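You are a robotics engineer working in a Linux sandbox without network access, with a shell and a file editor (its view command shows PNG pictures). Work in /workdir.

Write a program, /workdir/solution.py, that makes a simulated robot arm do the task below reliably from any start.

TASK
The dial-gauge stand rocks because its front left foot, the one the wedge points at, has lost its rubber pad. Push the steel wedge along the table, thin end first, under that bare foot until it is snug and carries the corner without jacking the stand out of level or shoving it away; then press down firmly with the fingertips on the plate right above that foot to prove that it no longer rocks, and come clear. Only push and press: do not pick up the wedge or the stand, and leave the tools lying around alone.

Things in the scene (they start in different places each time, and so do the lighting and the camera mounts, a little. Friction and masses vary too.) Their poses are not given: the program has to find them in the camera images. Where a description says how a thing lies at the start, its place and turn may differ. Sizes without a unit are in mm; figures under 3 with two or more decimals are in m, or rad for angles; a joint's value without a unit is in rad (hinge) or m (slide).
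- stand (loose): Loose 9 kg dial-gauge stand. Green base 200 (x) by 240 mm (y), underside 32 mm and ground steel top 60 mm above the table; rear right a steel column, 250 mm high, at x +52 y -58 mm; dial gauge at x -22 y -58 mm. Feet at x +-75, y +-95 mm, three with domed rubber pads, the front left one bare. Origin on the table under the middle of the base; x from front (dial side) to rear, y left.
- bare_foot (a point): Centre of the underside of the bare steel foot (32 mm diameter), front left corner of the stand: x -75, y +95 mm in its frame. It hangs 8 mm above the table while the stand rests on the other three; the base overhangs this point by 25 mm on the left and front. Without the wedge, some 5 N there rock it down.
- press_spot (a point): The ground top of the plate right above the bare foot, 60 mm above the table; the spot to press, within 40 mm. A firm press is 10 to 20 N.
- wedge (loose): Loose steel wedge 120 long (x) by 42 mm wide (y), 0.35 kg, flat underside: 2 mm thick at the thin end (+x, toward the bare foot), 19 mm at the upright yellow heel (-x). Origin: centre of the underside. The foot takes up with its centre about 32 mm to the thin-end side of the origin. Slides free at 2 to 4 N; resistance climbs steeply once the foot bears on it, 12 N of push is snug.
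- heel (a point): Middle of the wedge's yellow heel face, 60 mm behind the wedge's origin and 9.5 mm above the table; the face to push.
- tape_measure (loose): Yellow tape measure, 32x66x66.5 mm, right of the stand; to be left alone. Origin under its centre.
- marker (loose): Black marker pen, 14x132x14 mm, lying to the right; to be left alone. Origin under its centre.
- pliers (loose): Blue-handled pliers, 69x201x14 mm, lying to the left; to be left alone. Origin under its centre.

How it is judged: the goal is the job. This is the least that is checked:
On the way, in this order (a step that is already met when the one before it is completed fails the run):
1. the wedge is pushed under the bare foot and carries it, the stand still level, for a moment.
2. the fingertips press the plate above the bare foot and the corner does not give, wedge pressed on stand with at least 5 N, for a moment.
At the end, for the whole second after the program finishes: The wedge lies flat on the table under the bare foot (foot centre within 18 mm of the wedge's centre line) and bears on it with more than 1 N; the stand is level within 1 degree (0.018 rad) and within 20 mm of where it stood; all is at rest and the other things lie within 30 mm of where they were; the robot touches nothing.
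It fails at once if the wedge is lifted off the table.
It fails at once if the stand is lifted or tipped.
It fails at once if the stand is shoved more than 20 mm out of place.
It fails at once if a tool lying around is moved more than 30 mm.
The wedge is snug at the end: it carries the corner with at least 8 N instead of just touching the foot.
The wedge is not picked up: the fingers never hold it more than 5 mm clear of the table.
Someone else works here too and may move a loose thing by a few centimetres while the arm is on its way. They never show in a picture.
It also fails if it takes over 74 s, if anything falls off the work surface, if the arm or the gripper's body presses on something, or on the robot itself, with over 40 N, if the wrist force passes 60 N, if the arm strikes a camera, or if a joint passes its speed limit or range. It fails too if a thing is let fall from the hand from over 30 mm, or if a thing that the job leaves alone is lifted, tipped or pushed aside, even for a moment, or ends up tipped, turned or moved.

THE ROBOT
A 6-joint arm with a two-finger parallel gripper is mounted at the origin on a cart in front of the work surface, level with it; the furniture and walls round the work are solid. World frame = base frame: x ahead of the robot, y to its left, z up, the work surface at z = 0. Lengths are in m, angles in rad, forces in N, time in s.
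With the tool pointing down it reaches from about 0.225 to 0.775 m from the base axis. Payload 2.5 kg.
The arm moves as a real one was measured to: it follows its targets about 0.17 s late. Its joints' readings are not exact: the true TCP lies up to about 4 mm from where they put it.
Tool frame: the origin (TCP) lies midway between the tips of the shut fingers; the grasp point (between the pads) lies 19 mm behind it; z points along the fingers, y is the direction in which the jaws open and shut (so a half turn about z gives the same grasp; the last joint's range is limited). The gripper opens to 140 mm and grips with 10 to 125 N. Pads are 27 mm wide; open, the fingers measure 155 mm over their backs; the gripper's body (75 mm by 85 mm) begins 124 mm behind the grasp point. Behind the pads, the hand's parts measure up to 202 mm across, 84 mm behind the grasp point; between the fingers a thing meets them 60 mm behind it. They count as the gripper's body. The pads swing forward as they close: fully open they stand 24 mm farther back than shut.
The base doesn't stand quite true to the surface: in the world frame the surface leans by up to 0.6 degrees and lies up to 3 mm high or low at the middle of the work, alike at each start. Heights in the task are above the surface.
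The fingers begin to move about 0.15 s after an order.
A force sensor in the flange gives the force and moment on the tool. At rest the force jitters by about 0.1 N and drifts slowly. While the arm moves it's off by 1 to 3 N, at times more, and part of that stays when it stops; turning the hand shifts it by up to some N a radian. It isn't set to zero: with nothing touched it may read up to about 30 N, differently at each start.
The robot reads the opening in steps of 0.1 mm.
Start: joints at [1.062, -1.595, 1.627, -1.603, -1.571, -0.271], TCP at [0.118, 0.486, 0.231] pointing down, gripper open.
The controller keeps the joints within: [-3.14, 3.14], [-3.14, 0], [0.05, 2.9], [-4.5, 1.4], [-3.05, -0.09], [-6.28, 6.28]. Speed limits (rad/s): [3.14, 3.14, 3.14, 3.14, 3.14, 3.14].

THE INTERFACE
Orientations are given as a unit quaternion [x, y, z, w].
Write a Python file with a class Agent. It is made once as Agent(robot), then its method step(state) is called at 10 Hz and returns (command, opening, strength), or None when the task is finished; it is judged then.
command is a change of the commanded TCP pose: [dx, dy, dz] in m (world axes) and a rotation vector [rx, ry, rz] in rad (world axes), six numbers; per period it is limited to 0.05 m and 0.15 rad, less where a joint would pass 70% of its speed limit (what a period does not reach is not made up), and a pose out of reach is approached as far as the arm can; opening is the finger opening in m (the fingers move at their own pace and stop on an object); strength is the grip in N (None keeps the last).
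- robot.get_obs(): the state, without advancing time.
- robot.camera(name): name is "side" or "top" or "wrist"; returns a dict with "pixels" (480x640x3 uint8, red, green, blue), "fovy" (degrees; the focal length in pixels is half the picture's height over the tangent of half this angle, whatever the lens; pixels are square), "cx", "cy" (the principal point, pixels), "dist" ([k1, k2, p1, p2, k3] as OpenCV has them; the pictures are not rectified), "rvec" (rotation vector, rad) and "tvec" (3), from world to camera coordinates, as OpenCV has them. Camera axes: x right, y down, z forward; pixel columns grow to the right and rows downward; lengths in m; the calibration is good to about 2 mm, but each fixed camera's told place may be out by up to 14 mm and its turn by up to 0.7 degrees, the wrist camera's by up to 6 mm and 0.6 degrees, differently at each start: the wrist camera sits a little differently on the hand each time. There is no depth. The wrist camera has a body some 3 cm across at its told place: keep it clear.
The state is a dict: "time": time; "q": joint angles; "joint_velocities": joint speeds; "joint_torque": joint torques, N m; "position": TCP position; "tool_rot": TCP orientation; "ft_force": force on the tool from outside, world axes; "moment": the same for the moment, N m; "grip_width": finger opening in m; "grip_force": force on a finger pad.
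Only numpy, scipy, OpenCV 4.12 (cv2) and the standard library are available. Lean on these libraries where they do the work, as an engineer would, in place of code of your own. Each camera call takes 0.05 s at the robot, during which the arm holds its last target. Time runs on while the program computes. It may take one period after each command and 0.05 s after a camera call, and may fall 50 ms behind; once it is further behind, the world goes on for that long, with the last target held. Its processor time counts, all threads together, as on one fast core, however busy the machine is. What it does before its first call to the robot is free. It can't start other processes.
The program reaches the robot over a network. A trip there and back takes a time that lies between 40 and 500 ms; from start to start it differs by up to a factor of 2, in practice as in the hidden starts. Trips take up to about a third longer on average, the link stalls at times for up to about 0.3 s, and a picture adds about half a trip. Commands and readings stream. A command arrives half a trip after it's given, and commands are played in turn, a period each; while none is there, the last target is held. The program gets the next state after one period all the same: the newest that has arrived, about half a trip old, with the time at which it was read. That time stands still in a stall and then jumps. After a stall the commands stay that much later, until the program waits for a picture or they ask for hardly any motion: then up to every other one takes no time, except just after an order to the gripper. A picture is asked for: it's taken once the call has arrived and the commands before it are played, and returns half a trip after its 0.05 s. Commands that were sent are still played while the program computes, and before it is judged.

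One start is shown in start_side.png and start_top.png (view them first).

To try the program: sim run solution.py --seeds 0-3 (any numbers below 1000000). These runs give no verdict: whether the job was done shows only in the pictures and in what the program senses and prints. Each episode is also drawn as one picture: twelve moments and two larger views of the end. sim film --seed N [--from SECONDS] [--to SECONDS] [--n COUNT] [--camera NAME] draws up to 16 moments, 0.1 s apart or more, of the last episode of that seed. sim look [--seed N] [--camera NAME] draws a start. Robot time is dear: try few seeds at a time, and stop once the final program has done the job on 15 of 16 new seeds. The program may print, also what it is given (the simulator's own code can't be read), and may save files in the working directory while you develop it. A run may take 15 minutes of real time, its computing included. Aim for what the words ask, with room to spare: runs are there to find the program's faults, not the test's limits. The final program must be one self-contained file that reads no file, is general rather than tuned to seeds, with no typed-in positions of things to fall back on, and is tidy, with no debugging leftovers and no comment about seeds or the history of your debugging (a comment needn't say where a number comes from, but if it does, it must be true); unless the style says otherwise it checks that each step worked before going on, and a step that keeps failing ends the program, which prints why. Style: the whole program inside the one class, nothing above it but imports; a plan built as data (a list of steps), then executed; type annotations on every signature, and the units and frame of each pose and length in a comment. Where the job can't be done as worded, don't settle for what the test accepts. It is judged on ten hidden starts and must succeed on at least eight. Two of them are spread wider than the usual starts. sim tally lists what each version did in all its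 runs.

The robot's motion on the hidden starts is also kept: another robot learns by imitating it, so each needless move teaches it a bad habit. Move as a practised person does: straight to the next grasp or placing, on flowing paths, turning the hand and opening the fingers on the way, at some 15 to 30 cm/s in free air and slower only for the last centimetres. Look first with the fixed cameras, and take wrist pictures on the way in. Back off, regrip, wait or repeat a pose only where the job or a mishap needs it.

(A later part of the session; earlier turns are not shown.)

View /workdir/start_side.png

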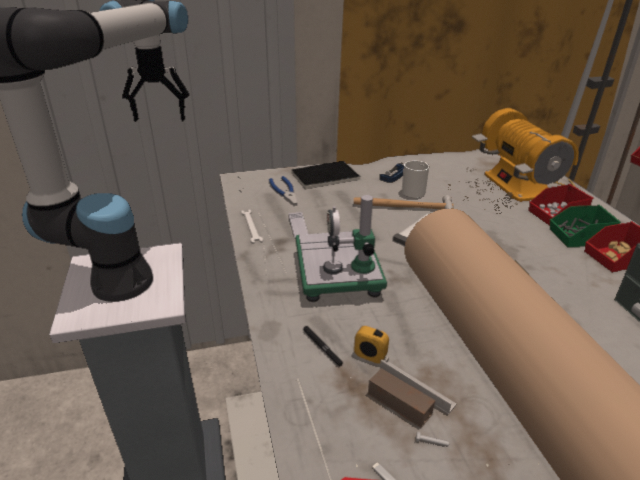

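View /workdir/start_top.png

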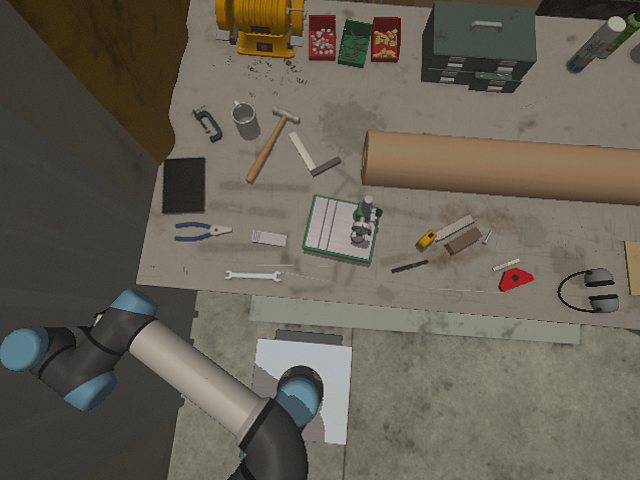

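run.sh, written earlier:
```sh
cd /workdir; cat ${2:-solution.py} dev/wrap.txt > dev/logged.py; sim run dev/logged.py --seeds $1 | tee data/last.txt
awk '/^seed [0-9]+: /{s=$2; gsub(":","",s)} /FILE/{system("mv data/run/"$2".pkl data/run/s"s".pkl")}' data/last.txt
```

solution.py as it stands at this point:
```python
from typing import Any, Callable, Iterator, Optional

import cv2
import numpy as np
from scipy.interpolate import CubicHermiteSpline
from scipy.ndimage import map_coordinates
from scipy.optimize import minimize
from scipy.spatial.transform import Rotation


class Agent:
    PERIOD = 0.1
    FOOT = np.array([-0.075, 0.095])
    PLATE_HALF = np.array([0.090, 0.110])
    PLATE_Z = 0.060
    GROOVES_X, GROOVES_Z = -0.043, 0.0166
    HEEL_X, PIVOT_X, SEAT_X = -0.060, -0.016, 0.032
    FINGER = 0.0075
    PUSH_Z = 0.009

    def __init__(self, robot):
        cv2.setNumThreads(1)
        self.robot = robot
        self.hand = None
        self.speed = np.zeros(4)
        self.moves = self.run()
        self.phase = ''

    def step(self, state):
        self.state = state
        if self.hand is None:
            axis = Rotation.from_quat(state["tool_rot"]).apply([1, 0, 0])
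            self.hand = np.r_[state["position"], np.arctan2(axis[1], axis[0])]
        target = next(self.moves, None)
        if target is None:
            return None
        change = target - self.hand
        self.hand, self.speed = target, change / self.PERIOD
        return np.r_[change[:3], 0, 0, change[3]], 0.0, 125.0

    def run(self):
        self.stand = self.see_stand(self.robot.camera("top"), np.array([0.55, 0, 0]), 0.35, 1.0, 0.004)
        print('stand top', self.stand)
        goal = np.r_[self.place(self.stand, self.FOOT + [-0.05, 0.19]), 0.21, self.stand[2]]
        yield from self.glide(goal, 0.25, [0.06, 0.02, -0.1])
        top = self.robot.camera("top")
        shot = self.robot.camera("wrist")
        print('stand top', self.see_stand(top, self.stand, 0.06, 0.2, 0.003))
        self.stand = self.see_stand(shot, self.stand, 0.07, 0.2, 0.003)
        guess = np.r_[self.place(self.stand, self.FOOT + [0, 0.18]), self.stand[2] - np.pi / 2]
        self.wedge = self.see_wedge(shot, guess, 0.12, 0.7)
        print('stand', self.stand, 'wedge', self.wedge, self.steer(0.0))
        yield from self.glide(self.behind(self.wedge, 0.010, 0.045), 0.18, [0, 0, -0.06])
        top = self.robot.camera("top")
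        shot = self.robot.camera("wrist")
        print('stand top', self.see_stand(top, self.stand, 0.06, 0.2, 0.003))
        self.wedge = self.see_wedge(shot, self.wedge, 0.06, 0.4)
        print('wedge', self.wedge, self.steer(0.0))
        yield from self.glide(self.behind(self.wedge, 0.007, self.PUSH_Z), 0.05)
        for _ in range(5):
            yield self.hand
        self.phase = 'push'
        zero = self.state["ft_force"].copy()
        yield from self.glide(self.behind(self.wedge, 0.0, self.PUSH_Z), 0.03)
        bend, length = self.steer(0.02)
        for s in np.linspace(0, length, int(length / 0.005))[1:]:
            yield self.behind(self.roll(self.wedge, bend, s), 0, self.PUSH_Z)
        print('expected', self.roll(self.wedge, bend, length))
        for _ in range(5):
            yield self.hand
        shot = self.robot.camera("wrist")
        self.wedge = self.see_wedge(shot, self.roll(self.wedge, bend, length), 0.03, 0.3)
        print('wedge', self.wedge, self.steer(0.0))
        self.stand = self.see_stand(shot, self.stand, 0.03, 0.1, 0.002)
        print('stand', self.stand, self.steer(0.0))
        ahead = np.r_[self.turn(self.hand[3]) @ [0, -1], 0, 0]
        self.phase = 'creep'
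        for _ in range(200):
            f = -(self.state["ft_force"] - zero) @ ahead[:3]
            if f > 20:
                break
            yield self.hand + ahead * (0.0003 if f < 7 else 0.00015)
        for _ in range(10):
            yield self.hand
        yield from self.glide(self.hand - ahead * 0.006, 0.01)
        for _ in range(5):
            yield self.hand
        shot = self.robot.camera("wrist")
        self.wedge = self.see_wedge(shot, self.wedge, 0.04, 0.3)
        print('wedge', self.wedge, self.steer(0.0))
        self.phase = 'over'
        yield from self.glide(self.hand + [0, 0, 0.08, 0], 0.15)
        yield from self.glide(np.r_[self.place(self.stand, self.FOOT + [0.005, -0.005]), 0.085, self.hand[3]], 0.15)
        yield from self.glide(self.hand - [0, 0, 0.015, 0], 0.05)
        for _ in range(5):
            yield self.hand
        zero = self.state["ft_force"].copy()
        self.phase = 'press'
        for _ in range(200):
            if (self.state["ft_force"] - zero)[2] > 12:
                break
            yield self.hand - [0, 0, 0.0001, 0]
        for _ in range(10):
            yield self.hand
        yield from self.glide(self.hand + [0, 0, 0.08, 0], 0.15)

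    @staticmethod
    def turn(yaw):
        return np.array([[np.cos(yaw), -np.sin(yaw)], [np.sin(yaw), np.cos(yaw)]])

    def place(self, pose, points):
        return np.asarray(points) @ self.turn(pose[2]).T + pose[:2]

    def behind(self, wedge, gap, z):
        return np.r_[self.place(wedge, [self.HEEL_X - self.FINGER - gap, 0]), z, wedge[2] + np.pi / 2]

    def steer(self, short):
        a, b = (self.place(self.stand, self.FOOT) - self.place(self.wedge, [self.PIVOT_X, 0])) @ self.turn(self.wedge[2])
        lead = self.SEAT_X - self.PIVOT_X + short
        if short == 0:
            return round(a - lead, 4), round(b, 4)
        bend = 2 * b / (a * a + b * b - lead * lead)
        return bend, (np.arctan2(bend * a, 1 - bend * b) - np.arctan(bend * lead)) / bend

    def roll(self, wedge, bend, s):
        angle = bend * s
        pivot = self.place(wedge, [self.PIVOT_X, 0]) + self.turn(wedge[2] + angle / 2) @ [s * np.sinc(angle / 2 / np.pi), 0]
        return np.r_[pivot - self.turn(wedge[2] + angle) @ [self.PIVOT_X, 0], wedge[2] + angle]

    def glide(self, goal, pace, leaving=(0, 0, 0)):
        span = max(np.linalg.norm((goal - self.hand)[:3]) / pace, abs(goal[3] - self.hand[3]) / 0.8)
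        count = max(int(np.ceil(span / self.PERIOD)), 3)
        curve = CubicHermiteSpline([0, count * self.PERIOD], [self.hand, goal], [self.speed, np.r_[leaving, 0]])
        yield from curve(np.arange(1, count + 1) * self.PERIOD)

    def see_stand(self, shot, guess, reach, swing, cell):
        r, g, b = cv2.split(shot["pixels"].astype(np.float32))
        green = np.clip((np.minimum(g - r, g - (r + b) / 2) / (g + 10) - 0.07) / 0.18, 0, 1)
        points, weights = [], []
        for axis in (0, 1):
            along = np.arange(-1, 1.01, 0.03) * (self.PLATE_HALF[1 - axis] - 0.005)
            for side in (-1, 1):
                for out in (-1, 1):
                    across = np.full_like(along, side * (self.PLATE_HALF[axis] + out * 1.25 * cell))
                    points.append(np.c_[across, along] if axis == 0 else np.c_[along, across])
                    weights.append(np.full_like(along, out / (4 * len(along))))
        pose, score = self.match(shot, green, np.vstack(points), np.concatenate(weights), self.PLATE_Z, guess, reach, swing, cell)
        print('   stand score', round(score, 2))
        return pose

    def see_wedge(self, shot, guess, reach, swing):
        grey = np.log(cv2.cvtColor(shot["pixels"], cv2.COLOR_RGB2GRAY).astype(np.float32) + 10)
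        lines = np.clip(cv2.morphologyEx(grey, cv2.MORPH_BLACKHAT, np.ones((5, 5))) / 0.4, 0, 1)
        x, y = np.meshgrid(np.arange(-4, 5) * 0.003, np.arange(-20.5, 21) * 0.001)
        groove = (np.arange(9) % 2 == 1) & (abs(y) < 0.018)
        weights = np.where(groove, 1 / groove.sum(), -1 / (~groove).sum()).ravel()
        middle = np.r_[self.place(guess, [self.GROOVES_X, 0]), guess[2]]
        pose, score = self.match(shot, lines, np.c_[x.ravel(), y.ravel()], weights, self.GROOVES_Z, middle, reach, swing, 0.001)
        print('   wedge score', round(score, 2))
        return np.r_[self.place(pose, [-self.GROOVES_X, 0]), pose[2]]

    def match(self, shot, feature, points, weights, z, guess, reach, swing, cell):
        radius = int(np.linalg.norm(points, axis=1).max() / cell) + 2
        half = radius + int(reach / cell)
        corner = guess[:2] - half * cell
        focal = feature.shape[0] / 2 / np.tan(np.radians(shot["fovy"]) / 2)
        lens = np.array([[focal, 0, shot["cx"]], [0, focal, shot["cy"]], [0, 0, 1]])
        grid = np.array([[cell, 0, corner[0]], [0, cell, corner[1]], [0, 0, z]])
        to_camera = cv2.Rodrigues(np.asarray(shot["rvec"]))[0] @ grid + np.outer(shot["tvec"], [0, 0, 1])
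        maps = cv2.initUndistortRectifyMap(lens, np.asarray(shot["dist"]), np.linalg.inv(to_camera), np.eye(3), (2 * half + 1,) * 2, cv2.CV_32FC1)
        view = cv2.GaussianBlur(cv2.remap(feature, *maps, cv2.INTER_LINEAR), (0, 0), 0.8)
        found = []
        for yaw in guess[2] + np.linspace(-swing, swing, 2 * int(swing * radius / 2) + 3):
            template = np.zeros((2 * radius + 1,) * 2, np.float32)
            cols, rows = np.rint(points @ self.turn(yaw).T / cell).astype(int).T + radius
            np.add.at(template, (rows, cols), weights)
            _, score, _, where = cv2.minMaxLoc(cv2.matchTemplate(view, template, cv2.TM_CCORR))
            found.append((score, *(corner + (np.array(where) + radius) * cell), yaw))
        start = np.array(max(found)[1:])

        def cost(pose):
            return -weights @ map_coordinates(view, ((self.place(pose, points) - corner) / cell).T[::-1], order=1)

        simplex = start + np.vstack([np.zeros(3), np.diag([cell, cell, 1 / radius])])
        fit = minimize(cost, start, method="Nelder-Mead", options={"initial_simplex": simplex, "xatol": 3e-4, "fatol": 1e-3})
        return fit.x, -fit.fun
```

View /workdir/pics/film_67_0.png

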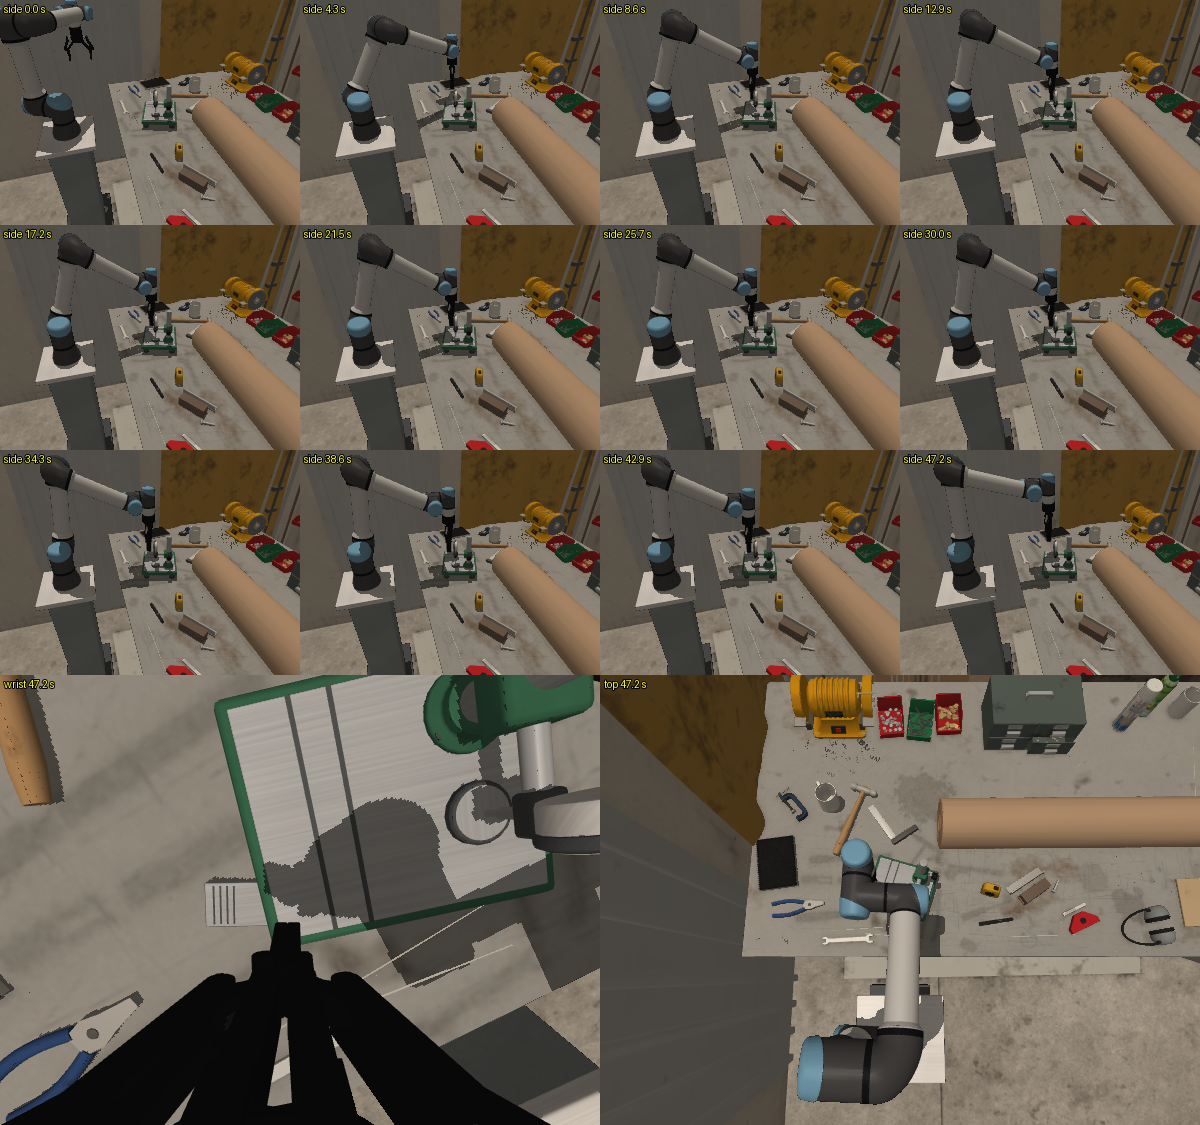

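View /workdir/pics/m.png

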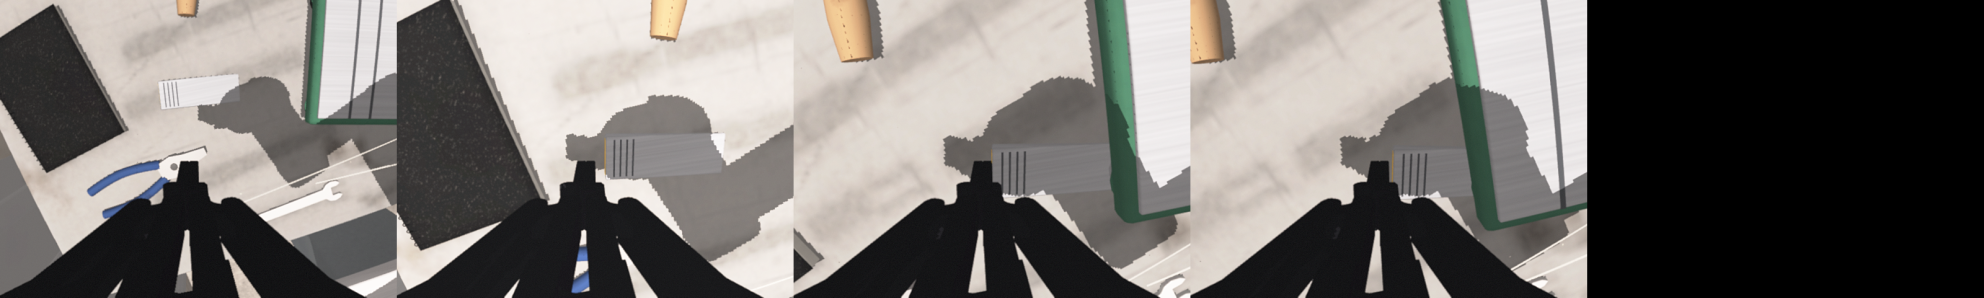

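```bash
cd /workdir; cp solution.py dev/v0.py; cat > solution.py <<'E'
from typing import Any, Callable, Generator, Iterator, Optional

import cv2
import numpy as np
from numpy.typing import ArrayLike
from scipy.interpolate import CubicHermiteSpline
from scipy.ndimage import map_coordinates
from scipy.optimize import minimize
from scipy.spatial.transform import Rotation


class Agent:
    """Pushes the wedge under the stand's bare foot, then proves it with a press on the plate.

    The hand points down with the fingers shut; the flat back of one finger lies against the
    wedge's heel, so the wedge follows the hand and can be steered along an arc.

    Units are m, rad, N and s. Unless a comment names another frame, all is in the world frame:
      pose       [x, y, yaw] of a thing on the table
      hand pose  [x, y, z, yaw] of the TCP, yaw being the heading of the tool's x axis
    """

    class Setback(Exception):
        """A step did not work; the message says why."""

    # A move yields one hand pose per period.
    Move = Iterator[np.ndarray]

    PERIOD = 0.1  # s
    TRIES = 3  # failures of one step that end the program
    GRIP = 125.0  # N, keeps the shut fingers stiff

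    # Stand, m in the stand's frame.
    FOOT = np.array([-0.075, 0.095])
    PRESS_SPOT = FOOT + [0.005, -0.005]  # keeps the whole fingertip on the steel
    PLATE_HALF = np.array([0.090, 0.110])  # steel plate inside the green rim
    PLATE_Z = 0.060
    LOOKOUT = FOOT + [-0.06, 0.18]  # from above here the wrist camera sees wedge and stand

    # Wedge, m in the wedge's frame.
    HEEL_X = -0.060
    PIVOT_X = -0.016  # centre of mass, which moves along the wedge's axis when it is steered
    SEAT_X = 0.032  # where the foot takes up
    GROOVES_X, GROOVES_Z = -0.043, 0.0166  # middle of the four dark grooves near the heel

    # Hand, m.
    TIP_HALF = np.array([0.0135, 0.0075])  # shut fingertips, tool x and y
    PUSH_Z = 0.009  # TCP height while pushing
    HOVER_Z = 0.045  # TCP height that clears the wedge and the flat tools

    MAX_BEND = 7.0  # 1/m, tightest arc
    SNUG = 12.0  # N of push
    FIRM = 15.0  # N of press

    def __init__(self, robot: Any) -> None:
        cv2.setNumThreads(1)
        self.robot = robot
        self.state: dict[str, Any] = {}
        self.hand = np.zeros(4)  # commanded hand pose
        self.speed = np.zeros(4)  # its rate of change, m/s and rad/s
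        self.forces: list[np.ndarray] = []  # raw readings, N, world axes
        self.tare = np.zeros(3)  # reading with nothing touched, N, world axes
        self.mount = np.zeros((2, 3))  # TCP (m) and tool x axis in the wrist camera's frame
        self.camera_shift: Optional[np.ndarray] = None  # correction of its told place, m, same frame
        self.stand = np.zeros(3)  # pose
        self.stand_from_top = np.zeros(3)  # pose as the top camera has it, with that camera's bias
        self.wedge: Optional[np.ndarray] = None  # pose
        self.phase = ""

        # Each step: its name, its move, and the step to go back to if it fails.
        self.plan: list[tuple[str, Callable[[], Agent.Move], str]] = [
            ("find the stand", self.find_stand, "find the stand"),
            ("find the wedge", self.find_wedge, "find the stand"),
            ("get behind the heel", self.get_behind_heel, "find the wedge"),
            ("slide the wedge", self.slide_wedge, "find the wedge"),
            ("snug the wedge", self.snug_wedge, "find the wedge"),
            ("press the plate", self.press_plate, "find the wedge"),
            ("come clear", self.come_clear, "find the wedge"),
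        ]
        self.moves = self.execute()

    def step(self, state: dict[str, Any]) -> Optional[tuple[np.ndarray, float, float]]:
        if not self.state:
            axis = Rotation.from_quat(state["tool_rot"]).apply([1, 0, 0])
            self.hand = np.r_[state["position"], np.arctan2(axis[1], axis[0])]
        self.state = state
        self.forces.append(np.array(state["ft_force"]))
        target = next(self.moves, None)
        if target is None:
            return None
        change = target - self.hand
        self.hand, self.speed = target, change / self.PERIOD
        return np.r_[change[:3], 0.0, 0.0, change[3]], 0.0, self.GRIP

    def execute(self) -> Move:
        """Runs the plan, going back after a failed step."""
        names = [name for name, _, _ in self.plan]
        failures = dict.fromkeys(names, 0)
        index = 0
        while index < len(self.plan):
            name, move, fallback = self.plan[index]
            self.phase = name
            try:
                yield from move()
                index += 1
            except self.Setback as reason:
                failures[name] += 1
                print(f"Could not {name}: {reason}.")
                yield from self.withdraw()
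                if failures[name] >= self.TRIES:
                    print(f"Giving up after {self.TRIES} tries.")
                    return
                index = names.index(fallback)
        print("Done: the wedge carries the corner.")

    # ---------------------------------------------------------------- steps

    def find_stand(self) -> Move:
        if not self.mount.any():
            self.note_mount()
        anywhere = np.array([0.5, 0.0, 0.0])  # pose: middle of the arm's reach, facing the robot
        self.stand = self.see_stand(self.robot.camera("top"), anywhere, 0.35, 1.0, 0.004)
        print('top', self.stand)
        yield from ()

    def find_wedge(self) -> Move:
        lookout = np.r_[self.place(self.stand, self.LOOKOUT), 0.22, self.stand[2]]
        onward = np.r_[self.turn(self.stand[2]) @ [0.05, 0.04], -0.06] if self.wedge is None else np.zeros(3)
        yield from self.glide(lookout, 0.21, onward)
        shot, _ = self.wrist_shot()
        top = self.robot.camera("top")
        self.stand_from_top = self.see_stand(top, self.stand, 0.08, 0.25, 0.004)
        self.stand = self.see_stand(shot, self.stand_from_top, 0.045, 0.05, 0.002)
        beside = np.r_[self.place(self.stand, self.FOOT + [0.0, 0.16]), self.stand[2] - np.pi / 2]
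        self.wedge = self.see_wedge(shot, beside, 0.15, 0.8)
        print('top', self.stand_from_top, 'stand', self.stand, 'wedge', self.wedge, 'to go', self.to_seat())

    def get_behind_heel(self) -> Move:
        for _ in range(self.TRIES):
            yield from self.glide(self.behind_heel(0.008, self.HOVER_Z), 0.16, [0.0, 0.0, -0.05])
            shot, _ = self.wrist_shot()
            self.follow_stand()
            self.wedge = self.see_wedge(shot, self.wedge, 0.07, 0.5)
            print('wedge', self.wedge, 'to go', self.to_seat())
            if np.linalg.norm((self.behind_heel(0.008, self.HOVER_Z) - self.hand)[:2]) < 0.008:
                break
            self.speed = np.zeros(4)
        else:
            raise self.Setback("the wedge does not stay put")
        onward = np.r_[self.turn(self.wedge[2]) @ [0.015, 0.0], 0.0]
        yield from self.glide(self.behind_heel(0.005, self.PUSH_Z), 0.05, onward)
        self.tare = np.mean(self.forces[-3:], axis=0)

    def slide_wedge(self) -> Move:
        yield from self.glide(self.behind_heel(0.0, self.PUSH_Z), 0.025, np.r_[self.turn(self.wedge[2]) @ [0.03, 0.0], 0.0])
        yield from self.steer(0.025, 0.065, 0.025)
        shot, hand = self.wrist_shot()
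        seen = self.see_wedge(shot, self.wedge, 0.04, 0.4)
        expected = self.wedge
        self.wedge = self.carried(seen, hand[[0, 1, 3]], self.hand[[0, 1, 3]])
        print('slip', self.local(expected, self.wedge[:2]), self.wedge[2] - expected[2], 'to go', self.to_seat())
        print('   late stand', self.place(self.see_stand(shot, self.stand, 0.03, 0.05, 0.002), self.FOOT) - self.place(self.stand, self.FOOT))
        yield from self.steer(0.008, 0.018, 0.010)
        miss = self.to_seat()[1]
        if abs(miss) > 0.012:
            raise self.Setback(f"it is {abs(miss) * 1000:.0f} mm to the side of the foot")

    def snug_wedge(self) -> Move:
        ahead = np.r_[self.turn(self.wedge[2]) @ [1.0, 0.0], 0.0]
        seat = self.hand[:3] @ ahead + self.to_seat()[0]  # m along ahead, like free and at
        free = self.state["position"] @ ahead
        while True:
            push, at = -self.force() @ ahead, self.state["position"] @ ahead
            if push < 5.0:
                free = at
            if push >= self.SNUG or at - free > 0.009:
                break
            if at > seat + 0.025:
                raise self.Setback("the foot does not bear on it")
            advance = np.clip((self.SNUG + 2 - push) * 1e-4, 0.0, 0.001)
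            advance = np.clip(0.005 - (self.hand[:3] @ ahead - at), 0.0, advance)
            yield self.hand + np.r_[ahead[:2], -0.04, 0.0] * advance
        yield from self.hold(3)
        print('snug', -self.force() @ ahead, self.force()[2], 'free', free - seat, 'at', self.state["position"] @ ahead - seat)

    def press_plate(self) -> Move:
        ahead = self.turn(self.wedge[2]) @ [1.0, 0.0]
        spot = self.place(self.stand, self.PRESS_SPOT)
        yield from self.glide(self.hand - np.r_[0.007 * ahead, -0.001, 0.0], 0.025, np.r_[-0.02 * ahead, 0.03])
        crest = np.r_[0.55 * self.hand[:2] + 0.45 * spot, self.PLATE_Z + 0.032, self.hand[3]]
        yield from self.glide(crest, 0.13, np.r_[0.13 * ahead, 0.0])
        yield from self.glide(np.r_[spot, self.PLATE_Z + 0.007, self.hand[3]], 0.08, [0.0, 0.0, -0.01])
        yield from self.hold(3)
        self.tare = np.mean(self.forces[-2:], axis=0)
        lead, touch, firm = 0.0007, None, 0
        for _ in range(120):
            press, z = self.force()[2], self.state["position"][2]
            if touch is None and press > 3.0:
                touch = z
            if touch is not None:
                if touch - z > 0.002:
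                    raise self.Setback("the corner gives")
                if press > 8.0:
                    lead = np.clip(lead + (self.FIRM - press) * 6e-6, 0.0004, 0.0013)
            firm = firm + 1 if press > 12.0 else 0
            if firm >= 8:
                print('press', press, 'touch', touch, 'sink', touch - z, 'lead', lead, 'reach', np.hypot(*spot), 'peak', max(f[2] for f in self.forces[-30:]) - self.tare[2])
                return
            yield np.r_[spot, min(z - (0.0012 if touch is None else lead), self.PLATE_Z + 0.007), self.hand[3]]
        raise self.Setback("no firm press came about")

    def come_clear(self) -> Move:
        back = self.place(self.stand, self.FOOT + [-0.02, 0.06])
        yield from self.glide(self.hand + [0.0, 0.0, 0.015, 0.0], 0.05, [0.0, 0.0, 0.12])
        yield from self.glide(np.r_[back, 0.17, self.hand[3]], 0.15)
        shot, _ = self.wrist_shot()
        before = self.stand
        self.stand = self.see_stand(shot, self.stand, 0.03, 0.05, 0.002)
        self.wedge = self.see_wedge(shot, self.wedge, 0.04, 0.3)
        print('END to go', self.to_seat(), 'stand moved', self.stand - before)

    # ---------------------------------------------------------------- motion

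    def glide(self, goal: np.ndarray, pace: float, onward: ArrayLike = (0.0, 0.0, 0.0)) -> Move:
        """Curves to the hand pose goal at a mean pace (m/s), arriving with velocity onward (m/s)."""
        span = max(np.linalg.norm((goal - self.hand)[:3]) / pace, abs(goal[3] - self.hand[3]) / 0.8)
        times = np.arange(1, max(np.ceil(span / self.PERIOD), 2) + 1) * self.PERIOD
        yield from CubicHermiteSpline([0, times[-1]], [self.hand, goal], [self.speed, np.r_[onward, 0.0]])(times)

    def hold(self, periods: int) -> Move:
        for _ in range(periods):
            yield self.hand

    def withdraw(self) -> Move:
        """Leaves whatever the fingers touch and rises above the plate."""
        if self.hand[2] < self.HOVER_Z - 0.005:
            yield from self.glide(self.hand + np.r_[self.turn(self.hand[3]) @ [0.0, 0.007], 0.001, 0.0], 0.025)
        if self.hand[2] < 0.12:
            yield from self.glide(np.r_[self.hand[:2], 0.12, self.hand[3]], 0.15, [0.0, 0.0, 0.05])

    def steer(self, short: float, pace: float, onward: float) -> Move:
        """Pushes the wedge along the arc to its seat until short (m) of it; speeds in m/s."""
        lead = self.SEAT_X - self.PIVOT_X + 0.008
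        ahead, side = self.to_seat() + [self.SEAT_X - self.PIVOT_X, 0.0]
        bend = 2 * side / max(ahead**2 + side**2 - lead**2, 1e-4)
        bend = np.copysign(np.clip(abs(bend), 1e-3, self.MAX_BEND), bend)
        length = (np.arctan2(bend * ahead, 1 - bend * side) - np.arctan(bend * lead)) / bend + 0.008 - short
        print('bend', bend, 'length', length)
        if length <= 0.0:
            return
        times = np.arange(1, max(np.ceil(length / pace / self.PERIOD), 2) + 1) * self.PERIOD
        entry = min(np.linalg.norm(self.speed[:2]), 2 * pace)
        wedge, hand = self.wedge, self.hand[[0, 1, 3]]
        centre = self.place(wedge, [self.PIVOT_X, 1 / bend])
        for travel in CubicHermiteSpline([0, times[-1]], [0, length], [entry, onward])(times):
            before, after = np.r_[centre, 0.0], np.r_[centre, bend * travel]
            self.wedge = self.carried(wedge, before, after)
            yield np.insert(self.carried(hand, before, after), 2, self.PUSH_Z)

    def force(self) -> np.ndarray:
        """Contact force on the tool, N, world axes."""
        return self.forces[-1] - self.tare

    # ---------------------------------------------------------------- geometry

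    @staticmethod
    def turn(yaw: float) -> np.ndarray:
        return np.array([[np.cos(yaw), -np.sin(yaw)], [np.sin(yaw), np.cos(yaw)]])

    def place(self, pose: np.ndarray, points: ArrayLike) -> np.ndarray:
        """Points (m) from the frame of pose into the world."""
        return np.asarray(points) @ self.turn(pose[2]).T + pose[:2]

    def local(self, pose: np.ndarray, points: np.ndarray) -> np.ndarray:
        """Points (m) from the world into the frame of pose."""
        return (points - pose[:2]) @ self.turn(pose[2])

    def carried(self, pose: np.ndarray, before: np.ndarray, after: np.ndarray) -> np.ndarray:
        """Where pose ends up if it rides on a frame that moves from pose before to pose after."""
        return np.r_[self.place(after, self.local(before, pose[:2])), pose[2] + after[2] - before[2]]

    def behind_heel(self, gap: float, z: float) -> np.ndarray:
        """Hand pose at height z (m) with a finger's back square to the heel and gap (m) from it."""
        tcp = self.place(self.wedge, [self.HEEL_X - self.TIP_HALF[1] - gap, 0.0])
        return np.r_[tcp, z, self.wedge[2] + np.pi / 2]

    def to_seat(self) -> np.ndarray:
        """From the wedge's seat to the bare foot, m in the wedge's frame."""
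        return self.local(self.wedge, self.place(self.stand, self.FOOT)) - [self.SEAT_X, 0.0]

    # ---------------------------------------------------------------- vision

    def note_mount(self) -> None:
        """Notes how the wrist camera is said to sit on the hand; the arm must be at rest."""
        shot = self.robot.camera("wrist")
        axis = np.r_[self.turn(self.hand[3])[:, 0], 0.0]
        self.mount = Rotation.from_rotvec(shot["rvec"]).apply([self.hand[:3], axis])
        self.mount[0] += shot["tvec"]

    def wrist_shot(self) -> tuple[dict[str, Any], np.ndarray]:
        """A wrist picture, its place corrected by the fingertips in it, and the hand pose it shows."""
        shot = dict(self.robot.camera("wrist"))
        to_camera = Rotation.from_rotvec(shot["rvec"])
        tcp, axis = to_camera.inv().apply([self.mount[0] - shot["tvec"], self.mount[1]])
        hand = np.r_[tcp, np.arctan2(axis[1], axis[0])]
        if self.camera_shift is None:
            black = np.clip(np.log(75 / (shot["pixels"].max(axis=2).astype(np.float32) + 3)), 0, 1)
            points, weights = self.outline(self.TIP_HALF, 0.002)
            seen = points[:, 0] > 0.003
            tips, score = self.match(shot, black, points[seen], -weights[seen] * len(seen) / seen.sum(), tcp[2], hand[[0, 1, 3]], 0.014, 0.0, 0.0007)
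            print('tips', self.local(hand[[0, 1, 3]], tips[:2]), tips[2] - hand[3], round(score, 2))
            if score > 0.4:
                self.camera_shift = to_camera.apply(np.r_[tips[:2] - tcp[:2], 0.0])
        if self.camera_shift is not None:
            shot["tvec"] = shot["tvec"] + self.camera_shift
        return shot, hand

    def follow_stand(self) -> None:
        """Applies to the stand's pose any shift that the top camera has seen since its last picture."""
        now = self.see_stand(self.robot.camera("top"), self.stand_from_top, 0.07, 0.25, 0.004)
        shift = self.place(now, self.FOOT) - self.place(self.stand_from_top, self.FOOT)
        print('stand shift', shift)
        if np.linalg.norm(shift) > 0.003:
            self.stand = self.stand + now - self.stand_from_top
            self.stand_from_top = now

    def see_stand(self, shot: dict[str, Any], guess: np.ndarray, reach: float, swing: float, cell: float) -> np.ndarray:
        """The stand's pose, from the border between its green rim and its plate; arguments as in match."""
        red, green, blue = cv2.split(shot["pixels"].astype(np.float32))
        excess = np.minimum(green - red, green - (red + blue) / 2) / (green + 10)
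        points, weights = self.outline(self.PLATE_HALF, 1.25 * cell)
        pose, score = self.match(shot, np.clip((excess - 0.07) / 0.18, 0, 1), points, weights, self.PLATE_Z, guess, reach, swing, cell)
        print('   stand score', round(score, 2))
        if score < 0.05:
            raise self.Setback("the stand is not to be seen")
        return pose

    def see_wedge(self, shot: dict[str, Any], guess: np.ndarray, reach: float, swing: float) -> np.ndarray:
        """The wedge's pose, from its grooves, which show in light and shade alike; arguments as in match."""
        grey = np.log(cv2.cvtColor(shot["pixels"], cv2.COLOR_RGB2GRAY).astype(np.float32) + 10)
        lines = np.clip(cv2.morphologyEx(grey, cv2.MORPH_BLACKHAT, np.ones((5, 5))) / 0.4, 0, 1)
        # Grooves 36 mm long and 6 mm apart, and the bare steel round them; m from their middle.
        x, y = np.meshgrid(np.arange(-4, 5) * 0.003, np.arange(-20.5, 21) * 0.001)
        groove = (np.arange(9) % 2 == 1) & (abs(y) < 0.018)
        weights = np.where(groove, 1 / groove.sum(), -1 / (~groove).sum()).ravel()
        middle = np.r_[self.place(guess, [self.GROOVES_X, 0.0]), guess[2]]
        pose, score = self.match(shot, lines, np.c_[x.ravel(), y.ravel()], weights, self.GROOVES_Z, middle, reach, swing, 0.001)
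        print('   wedge score', round(score, 2))
        if score < 0.2:
            raise self.Setback("the wedge is not to be seen")
        return np.r_[self.place(pose, [-self.GROOVES_X, 0.0]), pose[2]]

    @staticmethod
    def outline(half: np.ndarray, margin: float) -> tuple[np.ndarray, np.ndarray]:
        """Points margin (m) outside (weight > 0) and inside (< 0) a rectangle of half sizes half (m)."""
        along = np.linspace(-1, 1, 70)
        points, weights = [], []
        for axis in (0, 1):
            for side in (-1, 1):
                for out in (-1, 1):
                    row = np.full((len(along), 2), side * (half[axis] + out * margin))
                    row[:, 1 - axis] = along * (half[1 - axis] - margin)
                    points.append(row)
                    weights.append(np.full(len(along), out / (4 * len(along))))
        return np.vstack(points), np.concatenate(weights)

    def match(self, shot: dict[str, Any], feature: np.ndarray, points: np.ndarray, weights: np.ndarray,
              z: float, guess: np.ndarray, reach: float, swing: float, cell: float) -> tuple[np.ndarray, float]:
        """The pose at which a flat pattern best fits a feature image of shot, and its score (1 at most).

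        The pattern is weighted points (m, its own frame) at height z (m). It is sought within reach (m)
        and swing (rad) of the pose guess, in a view from above with pixels of size cell (m).
        """
        radius = int(np.linalg.norm(points, axis=1).max() / cell) + 2
        half = radius + int(reach / cell)
        corner = guess[:2] - half * cell
        focal = feature.shape[0] / 2 / np.tan(np.radians(shot["fovy"]) / 2)
        lens = np.array([[focal, 0, shot["cx"]], [0, focal, shot["cy"]], [0, 0, 1]])
        grid = np.array([[cell, 0, corner[0]], [0, cell, corner[1]], [0, 0, z]])
        to_camera = Rotation.from_rotvec(shot["rvec"]).as_matrix() @ grid + np.outer(shot["tvec"], [0, 0, 1])
        maps = cv2.initUndistortRectifyMap(lens, np.asarray(shot["dist"]), np.linalg.inv(to_camera), np.eye(3),
                                           (2 * half + 1, 2 * half + 1), cv2.CV_32FC1)
        view = cv2.GaussianBlur(cv2.remap(feature, *maps, cv2.INTER_LINEAR), (0, 0), 0.8)

        found = []
        for yaw in guess[2] + np.linspace(-swing, swing, 2 * int(np.ceil(swing * radius / 2)) + 1):
            template = np.zeros((2 * radius + 1, 2 * radius + 1), np.float32)
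            cols, rows = np.rint(points @ self.turn(yaw).T / cell).astype(int).T + radius
            np.add.at(template, (rows, cols), weights)
            _, score, _, where = cv2.minMaxLoc(cv2.matchTemplate(view, template, cv2.TM_CCORR))
            found.append((score, *(corner + (np.array(where) + radius) * cell), yaw))
        start = np.array(max(found)[1:])

        def misfit(pose: np.ndarray) -> float:
            cols, rows = ((self.place(pose, points) - corner) / cell).T
            return -weights @ map_coordinates(view, [rows, cols], order=1)

        simplex = start + np.vstack([np.zeros(3), np.diag([cell, cell, 1 / radius])])
        fit = minimize(misfit, start, method="Nelder-Mead",
                       options={"initial_simplex": simplex, "xatol": 3e-4, "fatol": 1e-3})
        return fit.x, -fit.fun
E
sed -i "s/n='%09d'%(s._r.pics\[0\]\['tvec'\]\[2\]\*1e8)/n='%09d'%(s._r.pics[1]['tvec'][2]*1e8)/" dev/wrap.txt
bash dev/run.sh 1-3
```

```text
seed 1: ran (17.82 s)
  peaks (forces smoothed over 0.04 s; joint_speed as a share of its limit): {'wrist_N': 16.52, 'joint_speed': 0.22}
  printed:
       stand score 0.54
    top [ 0.6277 -0.001   0.2207]
    tips [-0.0046  0.0057] -0.008244886812163815 0.46
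       stand score 0.54
       stand score 0.23
       wedge score 0.53
    top [ 0.6279 -0.001   0.2196] stand [ 0.6399 -0.0126  0.2218] wedge [ 0.5033  0.2044 -1.3847] to go [0.1142 0.0157]
       stand score 0.54
    stand shift [-0.0001 -0.    ]
       wedge score 0.56
    wedge [ 0.5035  0.2034 -1.3854] to go [0.1132 0.0158]
    bend 1.3675858253820938 length 0.08914144326731019
       wedge score 0.5
    slip [0.0016 0.0015] 0.005014000861215173 to go [ 0.0234 -0.0003]
       stand score 0.18
       late stand [0.0031 0.0003]
    bend -0.2565455135941225 length 0.01535365941286107
    snug 12.975451242094813 9.094213012420454 free -0.0005591448383936645 at 0.005422186539891467
    press 14.705760744825911 touch 0.059168384072223246 sink 0.00018498822335273613 lead 0.0008128762061644491 reach 0.5550246307434082 peak 14.705760744825911
       stand score 0.36
       wedge score 0.54
    END to go [-0.0011  0.0026] stand moved [ 0.002  -0.0021 -0.0022]
    Done: the wedge carries the corner.
    FILE 127605238
seed 2: ran (18.77 s)
  peaks (forces smoothed over 0.04 s; joint_speed as a share of its limit): {'wrist_N': 20.3, 'joint_speed': 0.27}
  printed:
       stand score 0.57
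    top [ 0.4834 -0.2091 -0.2891]
    tips [-0.0054 -0.0004] -0.05584680162981742 0.99
       stand score 0.51
       stand score 0.28
       wedge score 0.58
    top [ 0.4833 -0.2092 -0.2911] stand [ 0.4713 -0.2075 -0.2953] wedge [ 0.4794  0.0593 -2.0405] to go [0.129  0.0232]
       stand score 0.57
    stand shift [-0.0002 -0.0001]
       wedge score 0.56
    wedge [ 0.4801  0.06   -2.0393] to go [0.13   0.0227]
    bend 1.5588606021591638 length 0.10682741456884945
       wedge score 0.45
    slip [0.0008 0.0004] -0.009931704961245513 to go [0.0242 0.0019]
       stand score 0.18
       late stand [0.0037 0.0009]
    bend 1.8114451989071605 length 0.016227107948389437
    snug 13.670449172635504 5.609223415313583 free -0.0016458518877890127 at 0.004513313797264398
    press 18.065922571494166 touch 0.05843606131951116 sink 0.00017992097195865947 lead 0.000593104456234943 reach 0.4421762514026729 peak 18.47175518386142
       stand score 0.38
       wedge score 0.57
    END to go [-0.0023  0.0024] stand moved [ 0.002  -0.0019  0.0044]
    Done: the wedge carries the corner.
    FILE 130369815
seed 3: ran (18.57 s)
  peaks (forces smoothed over 0.04 s; joint_speed as a share of its limit): {'wrist_N': 20.5, 'joint_speed': 0.25}
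  printed:
       stand score 0.56
    top [ 0.5373 -0.107   0.0002]
    tips [-0.0017  0.0012] -0.06439395607387535 0.99
       stand score 0.56
       stand score 0.27
       wedge score 0.46
    top [ 0.5383 -0.108   0.0002] stand [ 0.5368 -0.0915  0.0005] wedge [ 0.4358  0.1515 -1.705 ] to go [0.1112 0.0455]
       stand score 0.57
    stand shift [-0.001  0.001]
       wedge score 0.57
    wedge [ 0.4368  0.1498 -1.7038] to go [0.1097 0.0441]
    bend 3.720746349361343 length 0.09227472882064869
       wedge score 0.45
    slip [0.0013 0.001 ] -0.0015917216642395982 to go [0.0236 0.0032]
       stand score 0.16
       late stand [ 0.0013 -0.0013]
    bend 3.181053461979857 length 0.01569512521929699
    snug 12.633240236595228 10.860057773786282 free 0.0004710683811361069 at 0.006975098689947341
    press 16.396333749503164 touch 0.058515636680138414 sink 3.312048595227601e-05 lead 0.0006048233095470485 reach 0.4667192688623989 peak 18.895588443392796
       stand score 0.53
       wedge score 0.57
    END to go [-0.0028  0.0011] stand moved [ 0.0015 -0.0015 -0.0002]
    Done: the wedge carries the corner.
    FILE 130189585
seed 1 drawn, picture: /workdir/pics/film_70_1.png
seed 2 drawn, picture: /workdir/pics/film_70_2.png
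seed 3 drawn, picture: /workdir/pics/film_70_3.png
3 run
```

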